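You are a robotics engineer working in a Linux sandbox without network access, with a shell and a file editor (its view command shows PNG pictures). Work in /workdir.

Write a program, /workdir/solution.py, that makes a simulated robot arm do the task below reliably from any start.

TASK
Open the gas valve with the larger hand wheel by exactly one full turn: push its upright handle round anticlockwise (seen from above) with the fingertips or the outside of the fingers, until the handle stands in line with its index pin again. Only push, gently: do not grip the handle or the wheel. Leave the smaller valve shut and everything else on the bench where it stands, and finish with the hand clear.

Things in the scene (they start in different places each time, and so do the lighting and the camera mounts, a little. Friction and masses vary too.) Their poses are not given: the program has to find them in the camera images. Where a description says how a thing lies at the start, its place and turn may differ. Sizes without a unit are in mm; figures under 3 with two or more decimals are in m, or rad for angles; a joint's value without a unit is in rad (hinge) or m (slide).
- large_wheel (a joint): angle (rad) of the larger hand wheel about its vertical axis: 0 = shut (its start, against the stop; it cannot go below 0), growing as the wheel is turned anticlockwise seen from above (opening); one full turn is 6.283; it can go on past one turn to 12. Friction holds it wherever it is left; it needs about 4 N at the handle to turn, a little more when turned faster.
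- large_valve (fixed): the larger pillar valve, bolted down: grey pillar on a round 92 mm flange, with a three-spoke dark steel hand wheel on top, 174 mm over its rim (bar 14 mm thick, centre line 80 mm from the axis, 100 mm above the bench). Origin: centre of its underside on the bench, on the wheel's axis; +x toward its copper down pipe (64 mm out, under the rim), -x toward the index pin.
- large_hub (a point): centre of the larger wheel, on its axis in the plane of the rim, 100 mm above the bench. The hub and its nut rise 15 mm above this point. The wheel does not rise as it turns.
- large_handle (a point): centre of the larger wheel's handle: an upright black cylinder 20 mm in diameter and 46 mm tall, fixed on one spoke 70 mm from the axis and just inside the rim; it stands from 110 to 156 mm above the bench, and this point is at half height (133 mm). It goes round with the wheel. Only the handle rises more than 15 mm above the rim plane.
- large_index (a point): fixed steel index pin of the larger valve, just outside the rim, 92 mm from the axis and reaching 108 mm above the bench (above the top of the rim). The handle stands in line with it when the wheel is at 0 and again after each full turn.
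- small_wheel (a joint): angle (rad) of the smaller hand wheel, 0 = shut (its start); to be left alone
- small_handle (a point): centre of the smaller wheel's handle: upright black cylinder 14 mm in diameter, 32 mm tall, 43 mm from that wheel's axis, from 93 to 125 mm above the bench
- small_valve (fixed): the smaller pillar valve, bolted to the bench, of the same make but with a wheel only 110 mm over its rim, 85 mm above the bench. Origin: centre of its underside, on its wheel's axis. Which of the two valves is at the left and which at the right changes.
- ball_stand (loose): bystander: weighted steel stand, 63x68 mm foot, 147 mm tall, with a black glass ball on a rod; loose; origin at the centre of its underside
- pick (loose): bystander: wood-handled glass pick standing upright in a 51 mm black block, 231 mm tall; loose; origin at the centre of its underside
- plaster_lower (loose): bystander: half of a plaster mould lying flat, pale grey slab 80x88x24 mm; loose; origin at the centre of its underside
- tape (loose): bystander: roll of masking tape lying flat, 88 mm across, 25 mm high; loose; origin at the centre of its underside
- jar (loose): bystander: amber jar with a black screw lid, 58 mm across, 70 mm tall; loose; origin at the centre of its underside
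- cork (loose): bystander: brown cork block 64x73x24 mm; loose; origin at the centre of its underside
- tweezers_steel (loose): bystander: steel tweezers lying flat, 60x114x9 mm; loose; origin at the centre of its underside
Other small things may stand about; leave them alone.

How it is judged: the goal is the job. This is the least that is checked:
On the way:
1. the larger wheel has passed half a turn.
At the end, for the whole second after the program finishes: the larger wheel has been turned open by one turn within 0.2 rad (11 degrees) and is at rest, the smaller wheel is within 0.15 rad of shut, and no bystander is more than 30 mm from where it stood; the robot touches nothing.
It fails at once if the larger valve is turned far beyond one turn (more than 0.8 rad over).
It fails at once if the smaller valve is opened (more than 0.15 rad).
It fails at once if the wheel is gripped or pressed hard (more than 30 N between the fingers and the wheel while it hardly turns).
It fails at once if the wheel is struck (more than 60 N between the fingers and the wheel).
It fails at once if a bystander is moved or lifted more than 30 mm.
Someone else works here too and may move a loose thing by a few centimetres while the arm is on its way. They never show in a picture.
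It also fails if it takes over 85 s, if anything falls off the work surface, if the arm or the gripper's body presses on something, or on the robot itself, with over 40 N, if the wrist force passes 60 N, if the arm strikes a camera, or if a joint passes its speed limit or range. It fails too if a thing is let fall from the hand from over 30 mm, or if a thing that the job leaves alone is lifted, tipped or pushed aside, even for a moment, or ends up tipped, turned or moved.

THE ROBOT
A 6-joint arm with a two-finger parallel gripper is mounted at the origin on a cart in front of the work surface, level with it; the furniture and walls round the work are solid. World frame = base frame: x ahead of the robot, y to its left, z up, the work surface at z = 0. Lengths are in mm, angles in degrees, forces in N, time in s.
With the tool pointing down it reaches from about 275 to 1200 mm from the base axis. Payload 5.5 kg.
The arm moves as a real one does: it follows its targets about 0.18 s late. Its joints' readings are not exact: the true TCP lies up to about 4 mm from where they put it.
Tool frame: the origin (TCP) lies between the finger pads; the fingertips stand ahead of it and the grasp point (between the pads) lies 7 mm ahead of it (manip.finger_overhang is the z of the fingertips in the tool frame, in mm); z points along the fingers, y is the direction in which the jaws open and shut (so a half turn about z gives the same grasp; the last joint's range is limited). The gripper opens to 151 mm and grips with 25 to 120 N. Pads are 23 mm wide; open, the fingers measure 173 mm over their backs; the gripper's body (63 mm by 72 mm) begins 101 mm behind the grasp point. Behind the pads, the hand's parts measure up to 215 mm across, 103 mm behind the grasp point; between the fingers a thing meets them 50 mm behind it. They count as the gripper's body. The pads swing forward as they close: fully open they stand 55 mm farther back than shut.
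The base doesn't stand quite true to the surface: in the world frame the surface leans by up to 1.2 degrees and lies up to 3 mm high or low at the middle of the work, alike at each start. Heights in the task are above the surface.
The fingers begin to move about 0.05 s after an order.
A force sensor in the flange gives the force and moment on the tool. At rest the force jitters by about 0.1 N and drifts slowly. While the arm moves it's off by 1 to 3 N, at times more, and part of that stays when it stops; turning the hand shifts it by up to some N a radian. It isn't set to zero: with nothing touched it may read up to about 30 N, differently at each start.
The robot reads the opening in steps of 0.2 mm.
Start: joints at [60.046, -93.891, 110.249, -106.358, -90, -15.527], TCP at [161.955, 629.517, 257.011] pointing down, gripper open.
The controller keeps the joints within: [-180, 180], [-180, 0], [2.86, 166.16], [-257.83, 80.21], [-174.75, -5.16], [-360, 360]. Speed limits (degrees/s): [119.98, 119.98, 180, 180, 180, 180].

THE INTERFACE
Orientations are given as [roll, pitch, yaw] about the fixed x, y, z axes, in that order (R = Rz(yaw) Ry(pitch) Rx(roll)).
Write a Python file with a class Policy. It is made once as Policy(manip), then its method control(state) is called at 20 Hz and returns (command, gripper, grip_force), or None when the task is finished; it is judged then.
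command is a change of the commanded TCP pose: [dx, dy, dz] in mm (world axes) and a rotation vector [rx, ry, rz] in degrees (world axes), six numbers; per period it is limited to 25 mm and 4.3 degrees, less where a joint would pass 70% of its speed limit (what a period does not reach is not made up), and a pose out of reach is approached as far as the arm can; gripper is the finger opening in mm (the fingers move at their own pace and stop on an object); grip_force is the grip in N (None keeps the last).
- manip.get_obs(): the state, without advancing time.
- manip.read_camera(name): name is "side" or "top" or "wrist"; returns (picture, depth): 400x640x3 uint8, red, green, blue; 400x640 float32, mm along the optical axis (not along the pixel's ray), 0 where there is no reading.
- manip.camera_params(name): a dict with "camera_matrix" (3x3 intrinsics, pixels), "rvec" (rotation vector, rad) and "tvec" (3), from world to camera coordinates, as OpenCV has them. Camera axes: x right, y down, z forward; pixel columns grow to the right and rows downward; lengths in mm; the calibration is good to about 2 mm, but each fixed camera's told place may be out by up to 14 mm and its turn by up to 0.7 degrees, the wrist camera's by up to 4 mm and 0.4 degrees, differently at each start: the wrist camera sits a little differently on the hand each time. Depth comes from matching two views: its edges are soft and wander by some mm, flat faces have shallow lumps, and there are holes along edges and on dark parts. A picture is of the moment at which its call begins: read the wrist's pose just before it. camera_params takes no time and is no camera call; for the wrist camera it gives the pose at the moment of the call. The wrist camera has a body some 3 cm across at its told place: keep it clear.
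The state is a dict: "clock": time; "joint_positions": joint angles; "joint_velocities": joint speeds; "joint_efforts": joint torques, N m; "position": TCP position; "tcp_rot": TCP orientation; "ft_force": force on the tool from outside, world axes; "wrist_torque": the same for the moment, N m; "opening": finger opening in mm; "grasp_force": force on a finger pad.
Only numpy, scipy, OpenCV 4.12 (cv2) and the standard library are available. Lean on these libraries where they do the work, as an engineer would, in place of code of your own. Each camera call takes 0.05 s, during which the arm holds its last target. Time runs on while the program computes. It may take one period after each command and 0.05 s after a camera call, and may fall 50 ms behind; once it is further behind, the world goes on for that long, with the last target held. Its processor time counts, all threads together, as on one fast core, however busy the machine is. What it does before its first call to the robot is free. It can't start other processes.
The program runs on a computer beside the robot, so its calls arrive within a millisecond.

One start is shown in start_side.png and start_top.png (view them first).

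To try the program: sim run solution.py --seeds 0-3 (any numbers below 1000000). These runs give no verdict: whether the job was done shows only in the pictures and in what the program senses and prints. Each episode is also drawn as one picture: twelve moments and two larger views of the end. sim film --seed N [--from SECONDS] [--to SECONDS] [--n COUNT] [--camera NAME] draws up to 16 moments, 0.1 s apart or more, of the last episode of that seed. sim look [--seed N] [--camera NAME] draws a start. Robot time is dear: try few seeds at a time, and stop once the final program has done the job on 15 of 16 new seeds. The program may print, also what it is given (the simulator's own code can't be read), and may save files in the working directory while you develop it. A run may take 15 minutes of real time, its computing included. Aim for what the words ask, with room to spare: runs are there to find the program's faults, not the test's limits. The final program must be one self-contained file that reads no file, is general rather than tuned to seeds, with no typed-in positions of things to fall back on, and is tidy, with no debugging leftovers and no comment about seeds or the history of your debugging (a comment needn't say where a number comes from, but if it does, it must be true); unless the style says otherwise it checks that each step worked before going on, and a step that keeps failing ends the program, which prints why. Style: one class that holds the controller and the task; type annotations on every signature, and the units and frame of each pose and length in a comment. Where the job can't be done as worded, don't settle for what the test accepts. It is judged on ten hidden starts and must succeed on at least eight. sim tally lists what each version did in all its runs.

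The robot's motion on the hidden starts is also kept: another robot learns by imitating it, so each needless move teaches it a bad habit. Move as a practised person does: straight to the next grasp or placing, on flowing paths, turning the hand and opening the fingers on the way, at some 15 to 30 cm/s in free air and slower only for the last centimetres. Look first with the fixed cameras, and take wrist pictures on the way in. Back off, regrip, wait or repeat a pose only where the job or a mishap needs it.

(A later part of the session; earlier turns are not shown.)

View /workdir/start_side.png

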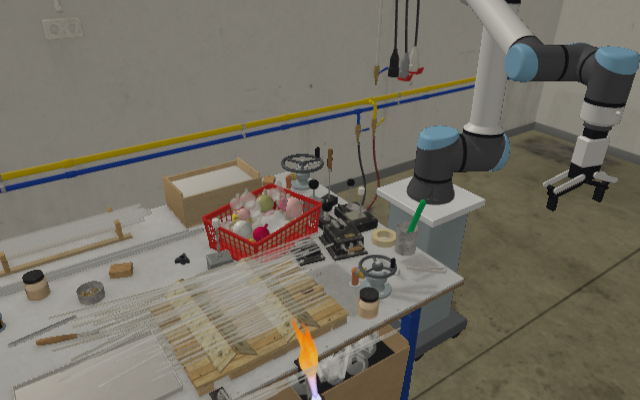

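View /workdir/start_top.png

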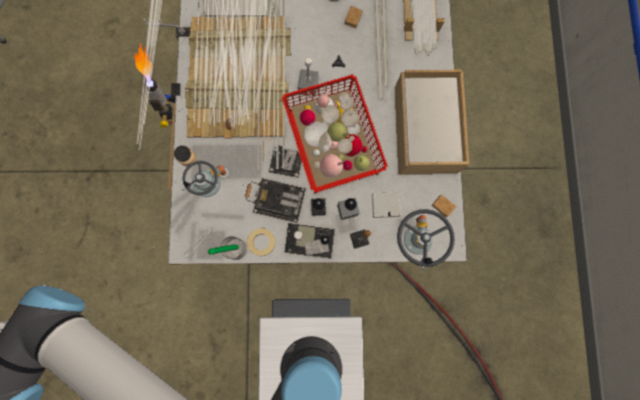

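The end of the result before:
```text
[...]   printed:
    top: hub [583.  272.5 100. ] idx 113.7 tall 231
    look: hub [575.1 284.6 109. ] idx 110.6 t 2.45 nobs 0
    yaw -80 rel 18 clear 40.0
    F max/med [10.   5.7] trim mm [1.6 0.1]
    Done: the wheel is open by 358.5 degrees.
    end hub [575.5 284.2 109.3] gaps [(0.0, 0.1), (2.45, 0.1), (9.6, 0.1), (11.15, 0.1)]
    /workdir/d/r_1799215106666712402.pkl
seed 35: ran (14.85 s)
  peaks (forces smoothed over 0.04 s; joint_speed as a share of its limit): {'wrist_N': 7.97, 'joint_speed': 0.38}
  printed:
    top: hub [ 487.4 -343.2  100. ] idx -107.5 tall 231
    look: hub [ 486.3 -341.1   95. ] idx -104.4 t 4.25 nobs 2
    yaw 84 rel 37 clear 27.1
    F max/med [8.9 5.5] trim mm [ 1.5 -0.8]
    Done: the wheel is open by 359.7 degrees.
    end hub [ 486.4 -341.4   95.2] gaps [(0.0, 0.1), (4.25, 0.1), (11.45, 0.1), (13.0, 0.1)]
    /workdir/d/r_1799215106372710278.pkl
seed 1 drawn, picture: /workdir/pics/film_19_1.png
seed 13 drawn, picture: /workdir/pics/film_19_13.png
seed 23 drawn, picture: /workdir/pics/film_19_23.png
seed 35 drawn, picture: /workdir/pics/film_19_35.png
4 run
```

```bash
cd /workdir; awk 'length>101' solution.py; sim run solution.py --seeds 1000-1007
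```

```text
        """How far (mm, tool frame) a wrist picture's points are off, from where they put the links."""
seed 1000: ran (12.6 s)
  peaks (forces smoothed over 0.04 s; joint_speed as a share of its limit): {'wrist_N': 8.15, 'joint_speed': 0.25}
  printed:
    Done: the wheel is open by 359.3 degrees.
seed 1001: ran (12.55 s)
  peaks (forces smoothed over 0.04 s; joint_speed as a share of its limit): {'wrist_N': 7.7, 'joint_speed': 0.26}
  printed:
    Done: the wheel is open by 358.8 degrees.
seed 1002: ran (12.95 s)
  peaks (forces smoothed over 0.04 s; joint_speed as a share of its limit): {'wrist_N': 8.41, 'joint_speed': 0.25}
  printed:
    Done: the wheel is open by 358.9 degrees.
seed 1003: ran (12.4 s)
  peaks (forces smoothed over 0.04 s; joint_speed as a share of its limit): {'wrist_N': 7.69, 'joint_speed': 0.22}
  printed:
    Done: the wheel is open by 359.5 degrees.
seed 1004: ran (12.45 s)
  peaks (forces smoothed over 0.04 s; joint_speed as a share of its limit): {'wrist_N': 10.23, 'joint_speed': 0.25}
  printed:
    Done: the wheel is open by 358.9 degrees.
seed 1005: ran (12.4 s)
  peaks (forces smoothed over 0.04 s; joint_speed as a share of its limit): {'wrist_N': 8.03, 'joint_speed': 0.24}
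  printed:
    Done: the wheel is open by 359.3 degrees.
seed 1006: ran (14.25 s)
  peaks (forces smoothed over 0.04 s; joint_speed as a share of its limit): {'wrist_N': 7.97, 'joint_speed': 0.38}
  printed:
    Done: the wheel is open by 359.1 degrees.
seed 1007: ran (12.6 s)
  peaks (forces smoothed over 0.04 s; joint_speed as a share of its limit): {'wrist_N': 7.47, 'joint_speed': 0.32}
  printed:
    Done: the wheel is open by 359.6 degrees.
seed 1000 drawn, picture: /workdir/pics/film_27_1000.png
seed 1001 drawn, picture: /workdir/pics/film_27_1001.png
seed 1002 drawn, picture: /workdir/pics/film_27_1002.png
seed 1003 drawn, picture: /workdir/pics/film_27_1003.png
seed 1004 drawn, picture: /workdir/pics/film_27_1004.png
seed 1005 drawn, picture: /workdir/pics/film_27_1005.png
seed 1006 drawn, picture: /workdir/pics/film_27_1006.png
seed 1007 drawn, picture: /workdir/pics/film_27_1007.png
8 run
```

```bash
cd /workdir; sim run solution.py --seeds 1008-1015 | grep -v drawn
cat > sheet.py <<'E'
import cv2,numpy as np,glob,subprocess
for h in (0,1):
    T=[]
    for s in range(1000+8*h,1008+8*h):
        f=cv2.imread(glob.glob(f'pics/film_*_{s}.png')[0])[675:]
        l=cv2.imread(subprocess.check_output(['sim','look','--seed',str(s),'--camera','top'],text=True).split()[1])
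        a=cv2.resize(l[130:280,150:490],(567,250));b=cv2.resize(f[146:315,600+131:600+514],(567,250))
        w=cv2.resize(f[:300,:600],(500,250));cv2.putText(w,str(s),(5,240),0,.8,(0,255,255),2)
        T.append(np.hstack([a,b,w]))
    cv2.imwrite(f's{h}.png',np.vstack(T))
E
python sheet.py
```

View /workdir/s0.png

View /workdir/s1.png

```text
seed 1008: ran (14.6 s)
  peaks (forces smoothed over 0.04 s; joint_speed as a share of its limit): {'wrist_N': 7.46, 'joint_speed': 0.38}
  printed:
    Done: the wheel is open by 360.1 degrees.
seed 1009: ran (14.55 s)
  peaks (forces smoothed over 0.04 s; joint_speed as a share of its limit): {'wrist_N': 7.76, 'joint_speed': 0.4}
  printed:
    Done: the wheel is open by 358.8 degrees.
seed 1010: ran (14.8 s)
  peaks (forces smoothed over 0.04 s; joint_speed as a share of its limit): {'wrist_N': 7.23, 'joint_speed': 0.38}
  printed:
    Done: the wheel is open by 359.2 degrees.
seed 1011: ran (14.1 s)
  peaks (forces smoothed over 0.04 s; joint_speed as a share of its limit): {'wrist_N': 8.07, 'joint_speed': 0.38}
  printed:
    Done: the wheel is open by 358.9 degrees.
seed 1012: ran (14.5 s)
  peaks (forces smoothed over 0.04 s; joint_speed as a share of its limit): {'wrist_N': 7.96, 'joint_speed': 0.39}
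  printed:
    Done: the wheel is open by 359.2 degrees.
seed 1013: ran (12.4 s)
  peaks (forces smoothed over 0.04 s; joint_speed as a share of its limit): {'wrist_N': 7.56, 'joint_speed': 0.24}
  printed:
    Done: the wheel is open by 359.3 degrees.
seed 1014: ran (14.15 s)
  peaks (forces smoothed over 0.04 s; joint_speed as a share of its limit): {'wrist_N': 8.38, 'joint_speed': 0.42}
  printed:
    Done: the wheel is open by 359.4 degrees.
seed 1015: ran (14.15 s)
  peaks (forces smoothed over 0.04 s; joint_speed as a share of its limit): {'wrist_N': 8.45, 'joint_speed': 0.38}
  printed:
    Done: the wheel is open by 358.2 degrees.
8 run
```

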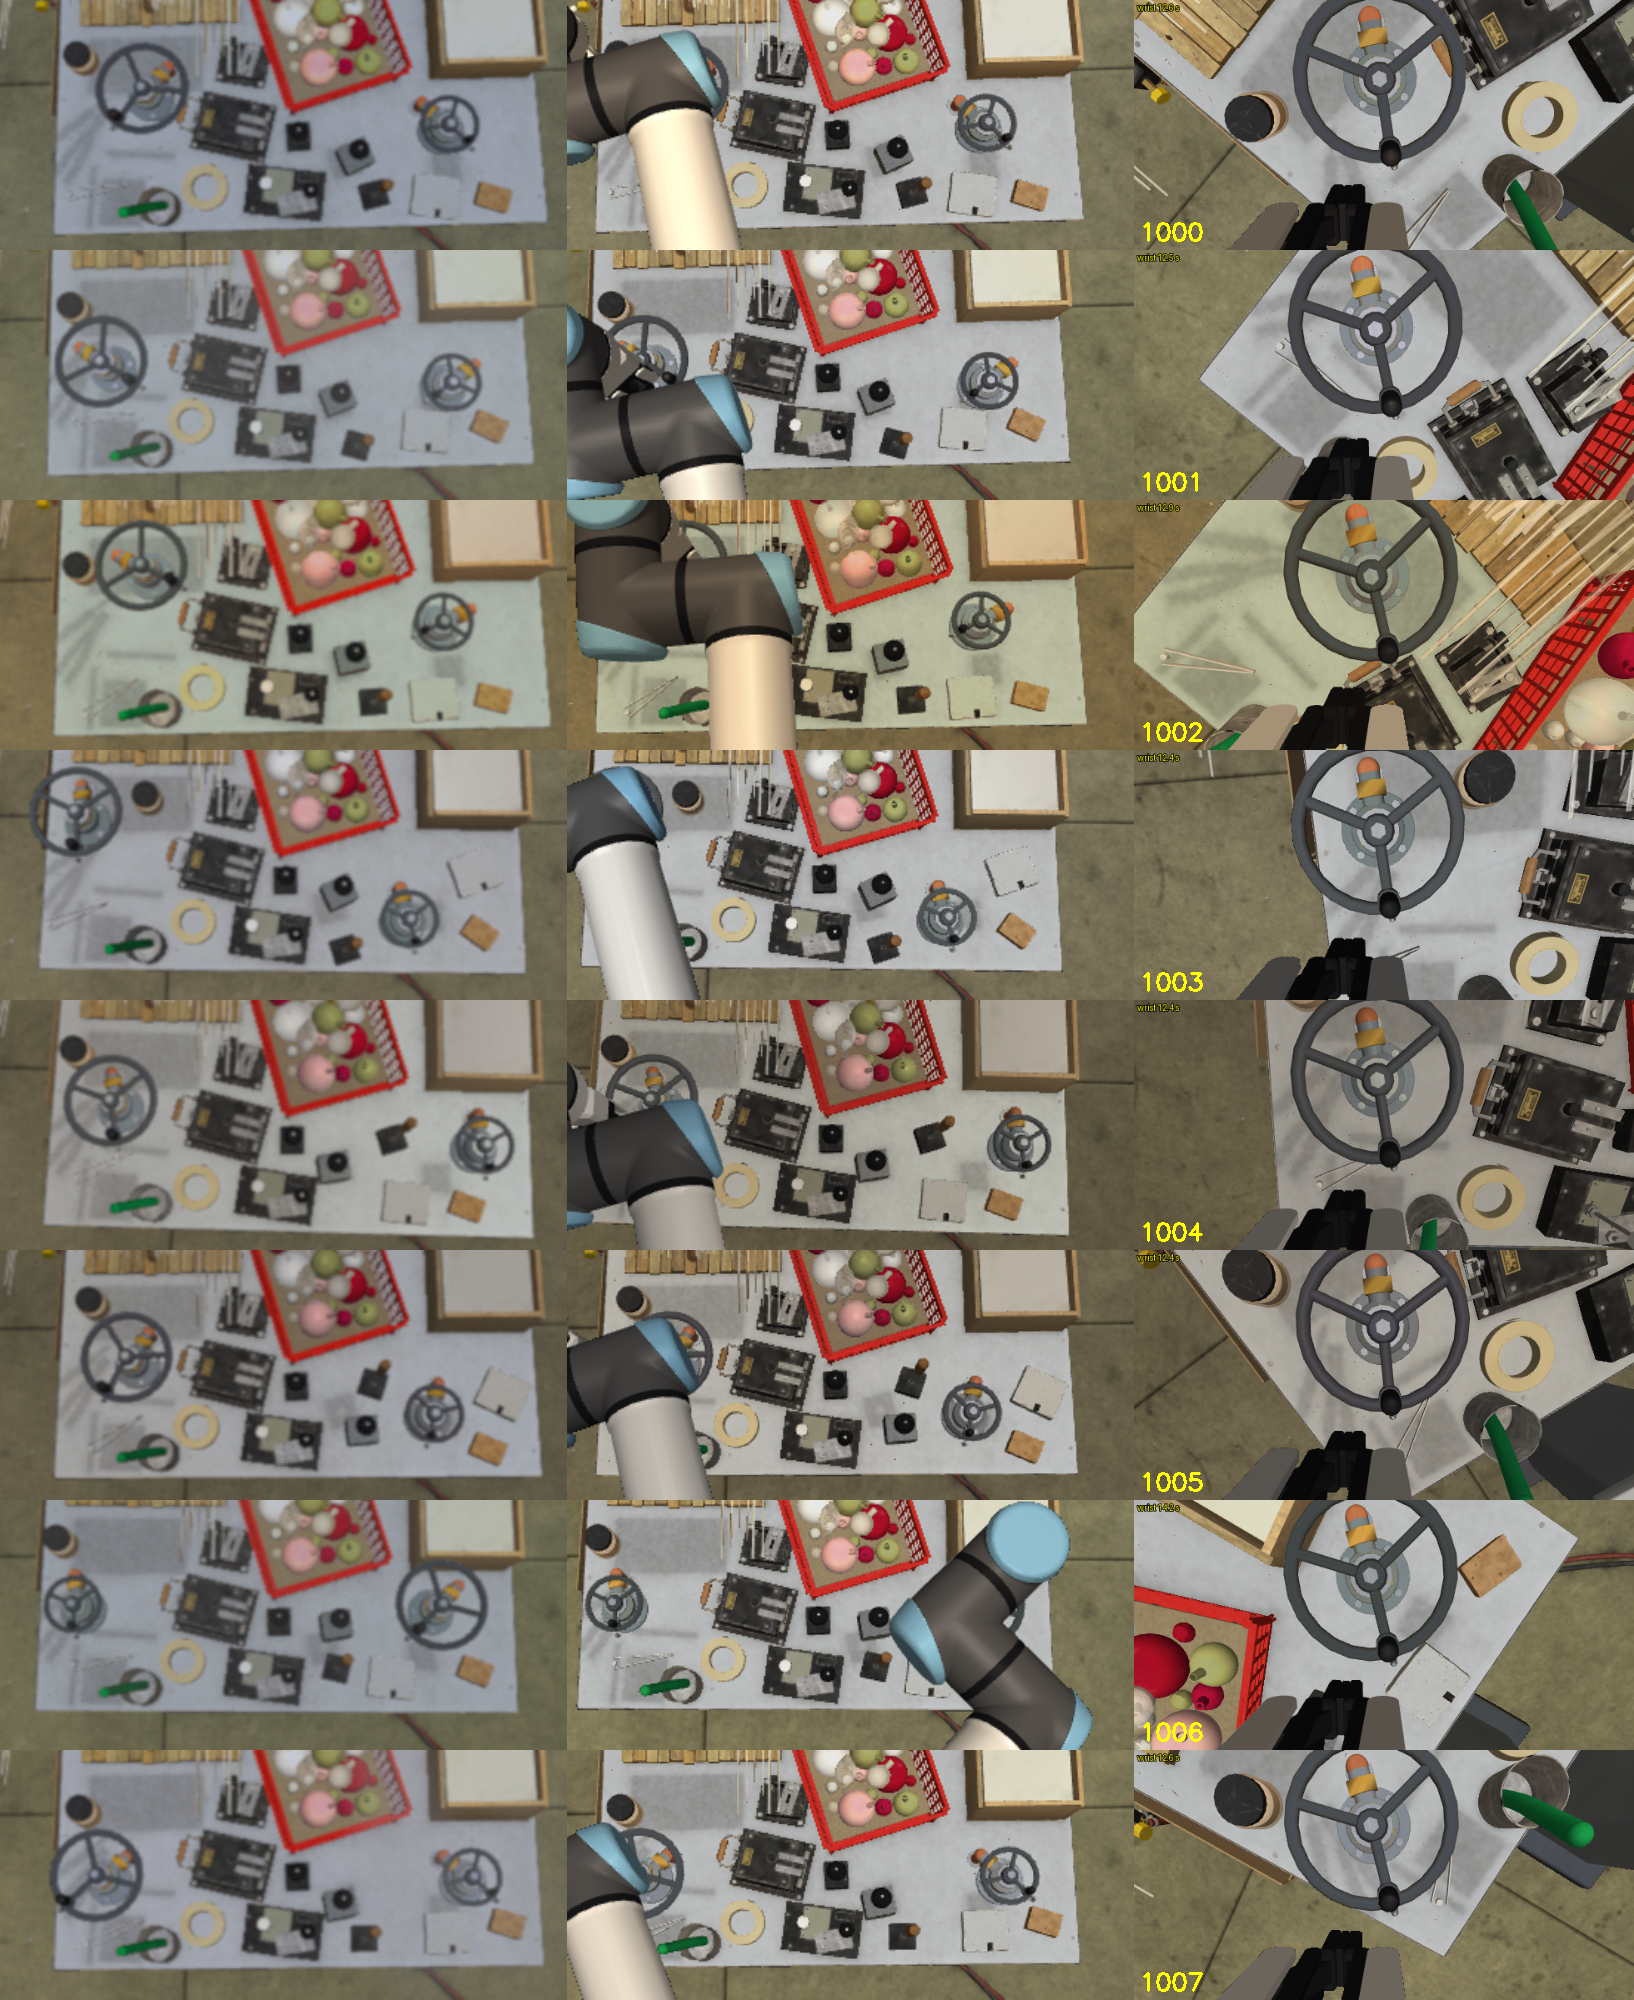

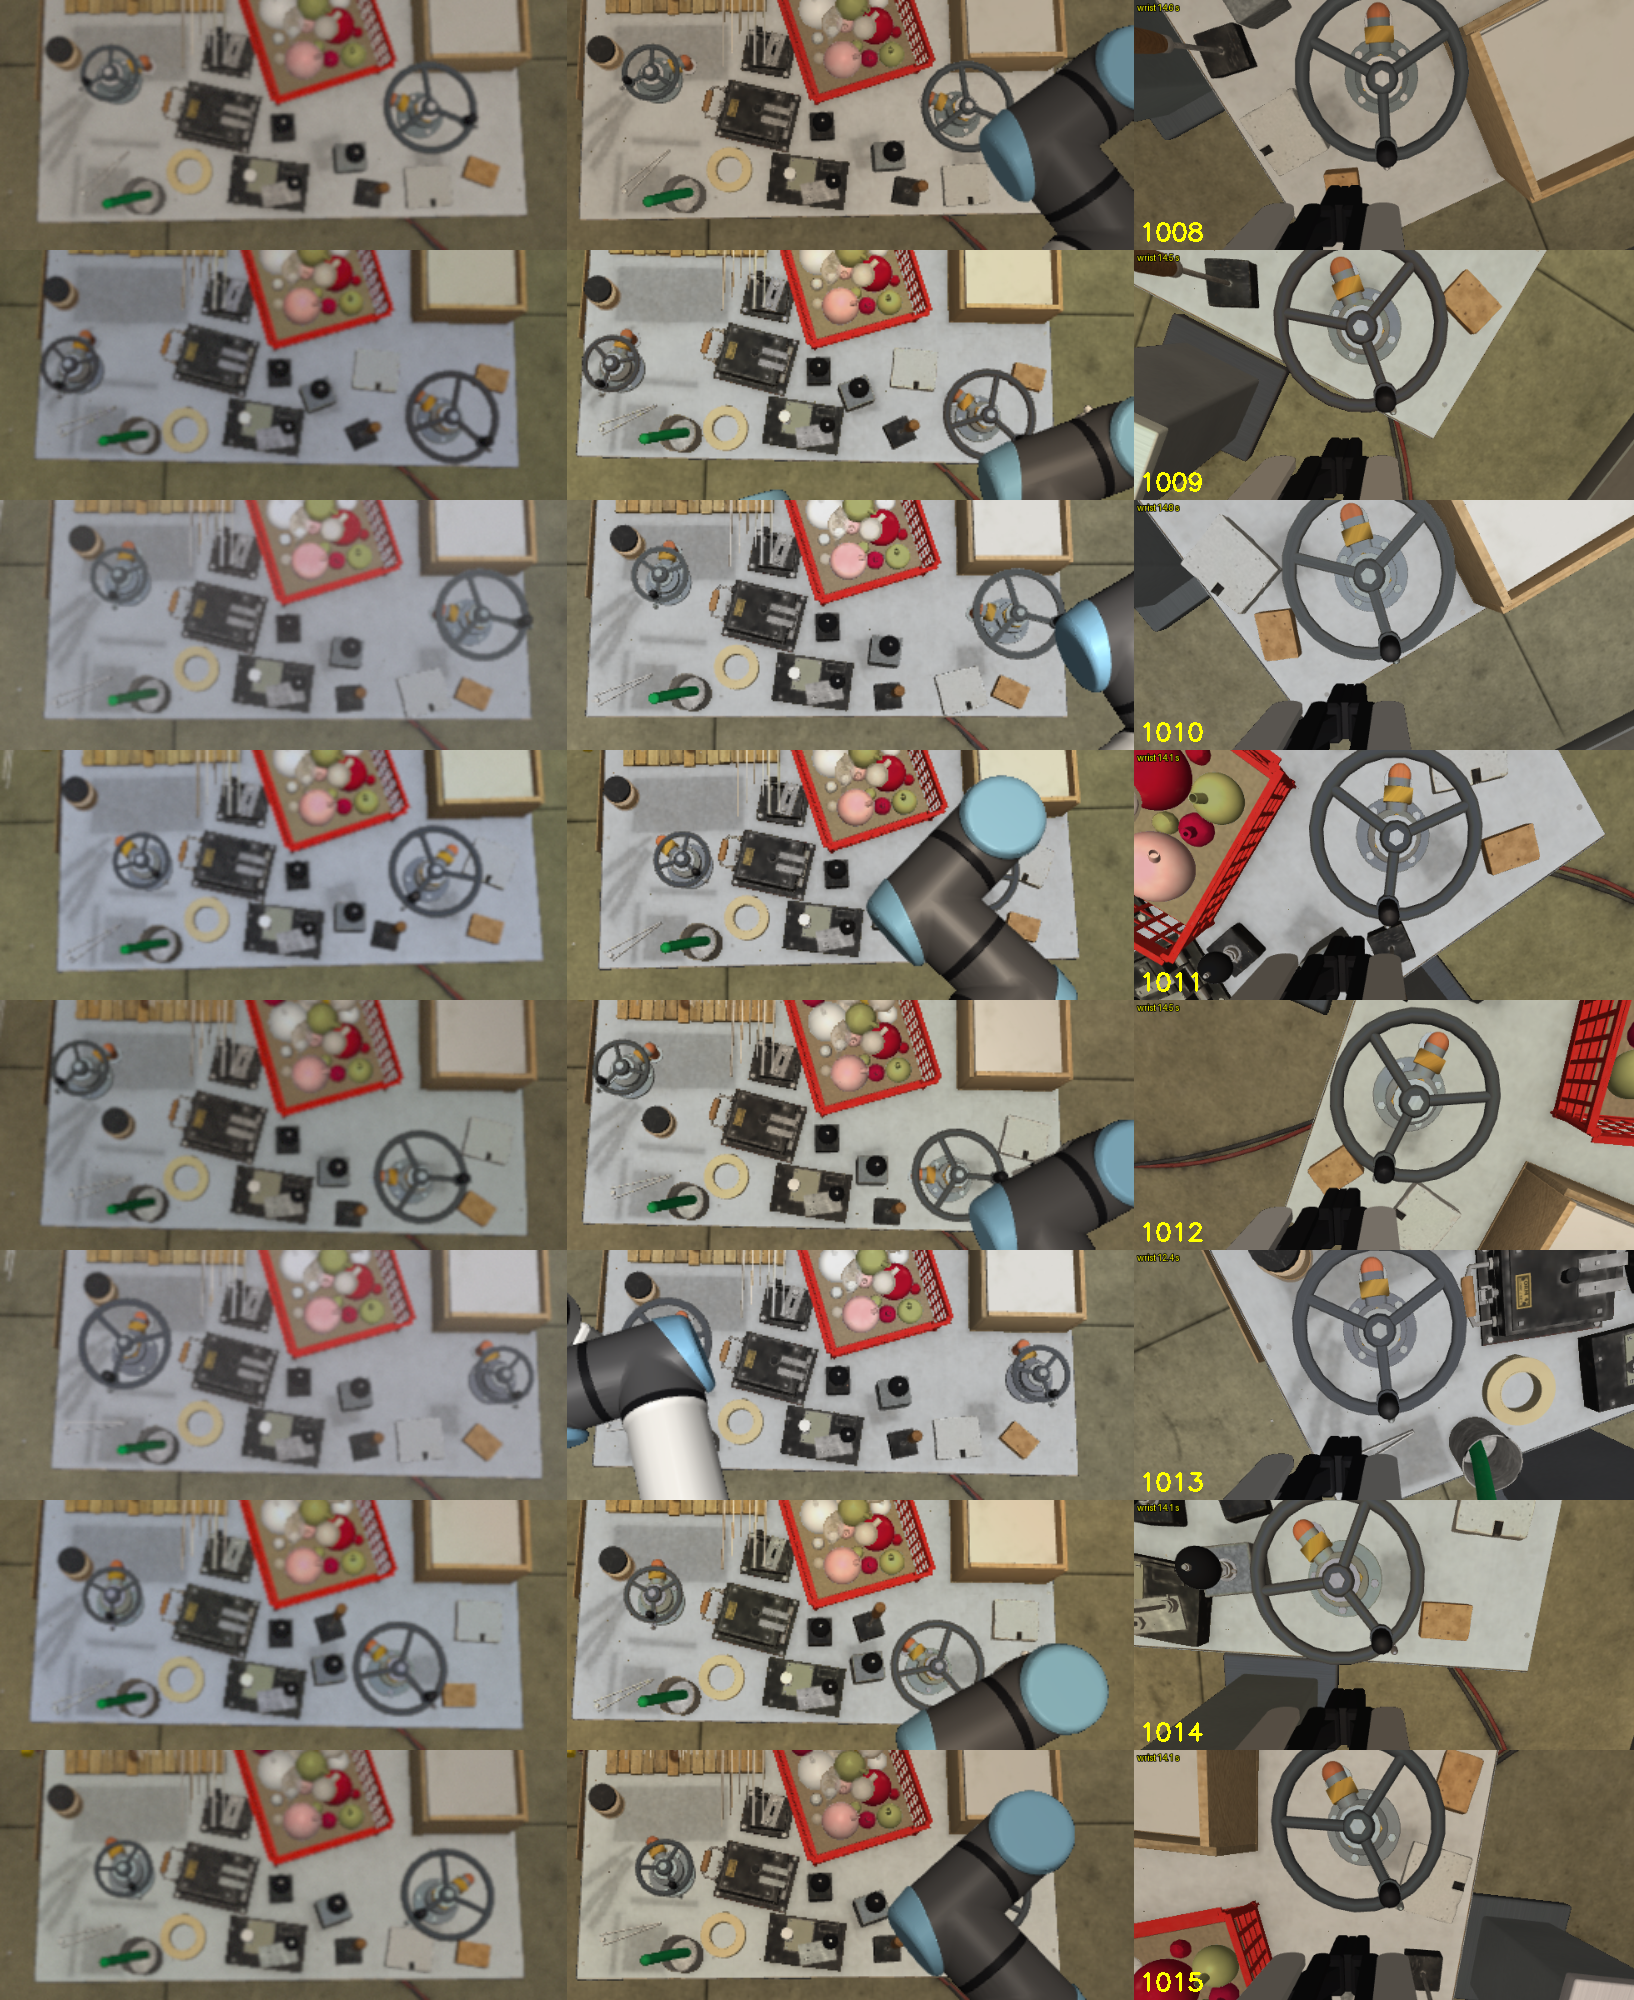

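```bash
cd /workdir; f=$(sim film --seed 1011 --from 0 --to 14.1 --n 6 --camera side | grep -o '/workdir.*png'); cp $f m.png; sim tally | tail -20; mkdir -p dev; mv probe*.py dbg.py f1.py f2.py mkdbg.py plot.py chk.py spd.py sheet.py det.py u.py l.txt m2.png s0.png s1.png d dev/
```

View /workdir/m.png

```text
version 1, probe0.py: 6 runs, on seeds 0-5; peak wrist force 0 N, highest fall 0 mm, largest shift of a thing to be left alone 0 mm
version 2, probe1.py: 1 runs, on seeds 3; peak wrist force 1 N, highest fall 0 mm, largest shift of a thing to be left alone 0 mm
version 3, dbg.py: 2 runs, on seeds 0-1; peak wrist force 21 N, highest fall 0 mm, largest shift of a thing to be left alone 0 mm
version 4, dbg.py: 4 runs, on seeds 0-1,20,29; peak wrist force 8 N, highest fall 0 mm, largest shift of a thing to be left alone 0 mm
version 5, f1.py: 1 runs, on seeds 11; peak wrist force 8 N, highest fall 0 mm, largest shift of a thing to be left alone 0 mm
version 6, f2.py: 1 runs, on seeds 14; peak wrist force 8 N, highest fall 0 mm, largest shift of a thing to be left alone 0 mm
version 7, dbg.py: 4 runs, on seeds 1,13,23,35; peak wrist force 8 N, highest fall 0 mm, largest shift of a thing to be left alone 0 mm
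version 8, solution.py as it stands: 16 runs, on seeds 1000-1015; peak wrist force 10 N, highest fall 0 mm, largest shift of a thing to be left alone 0 mm
```

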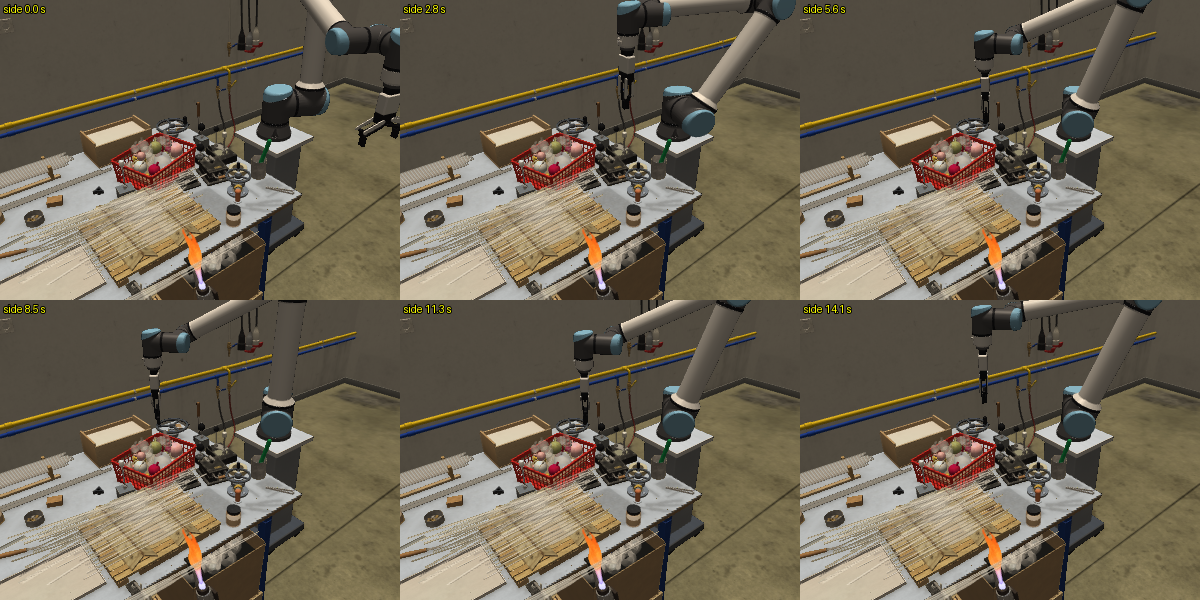

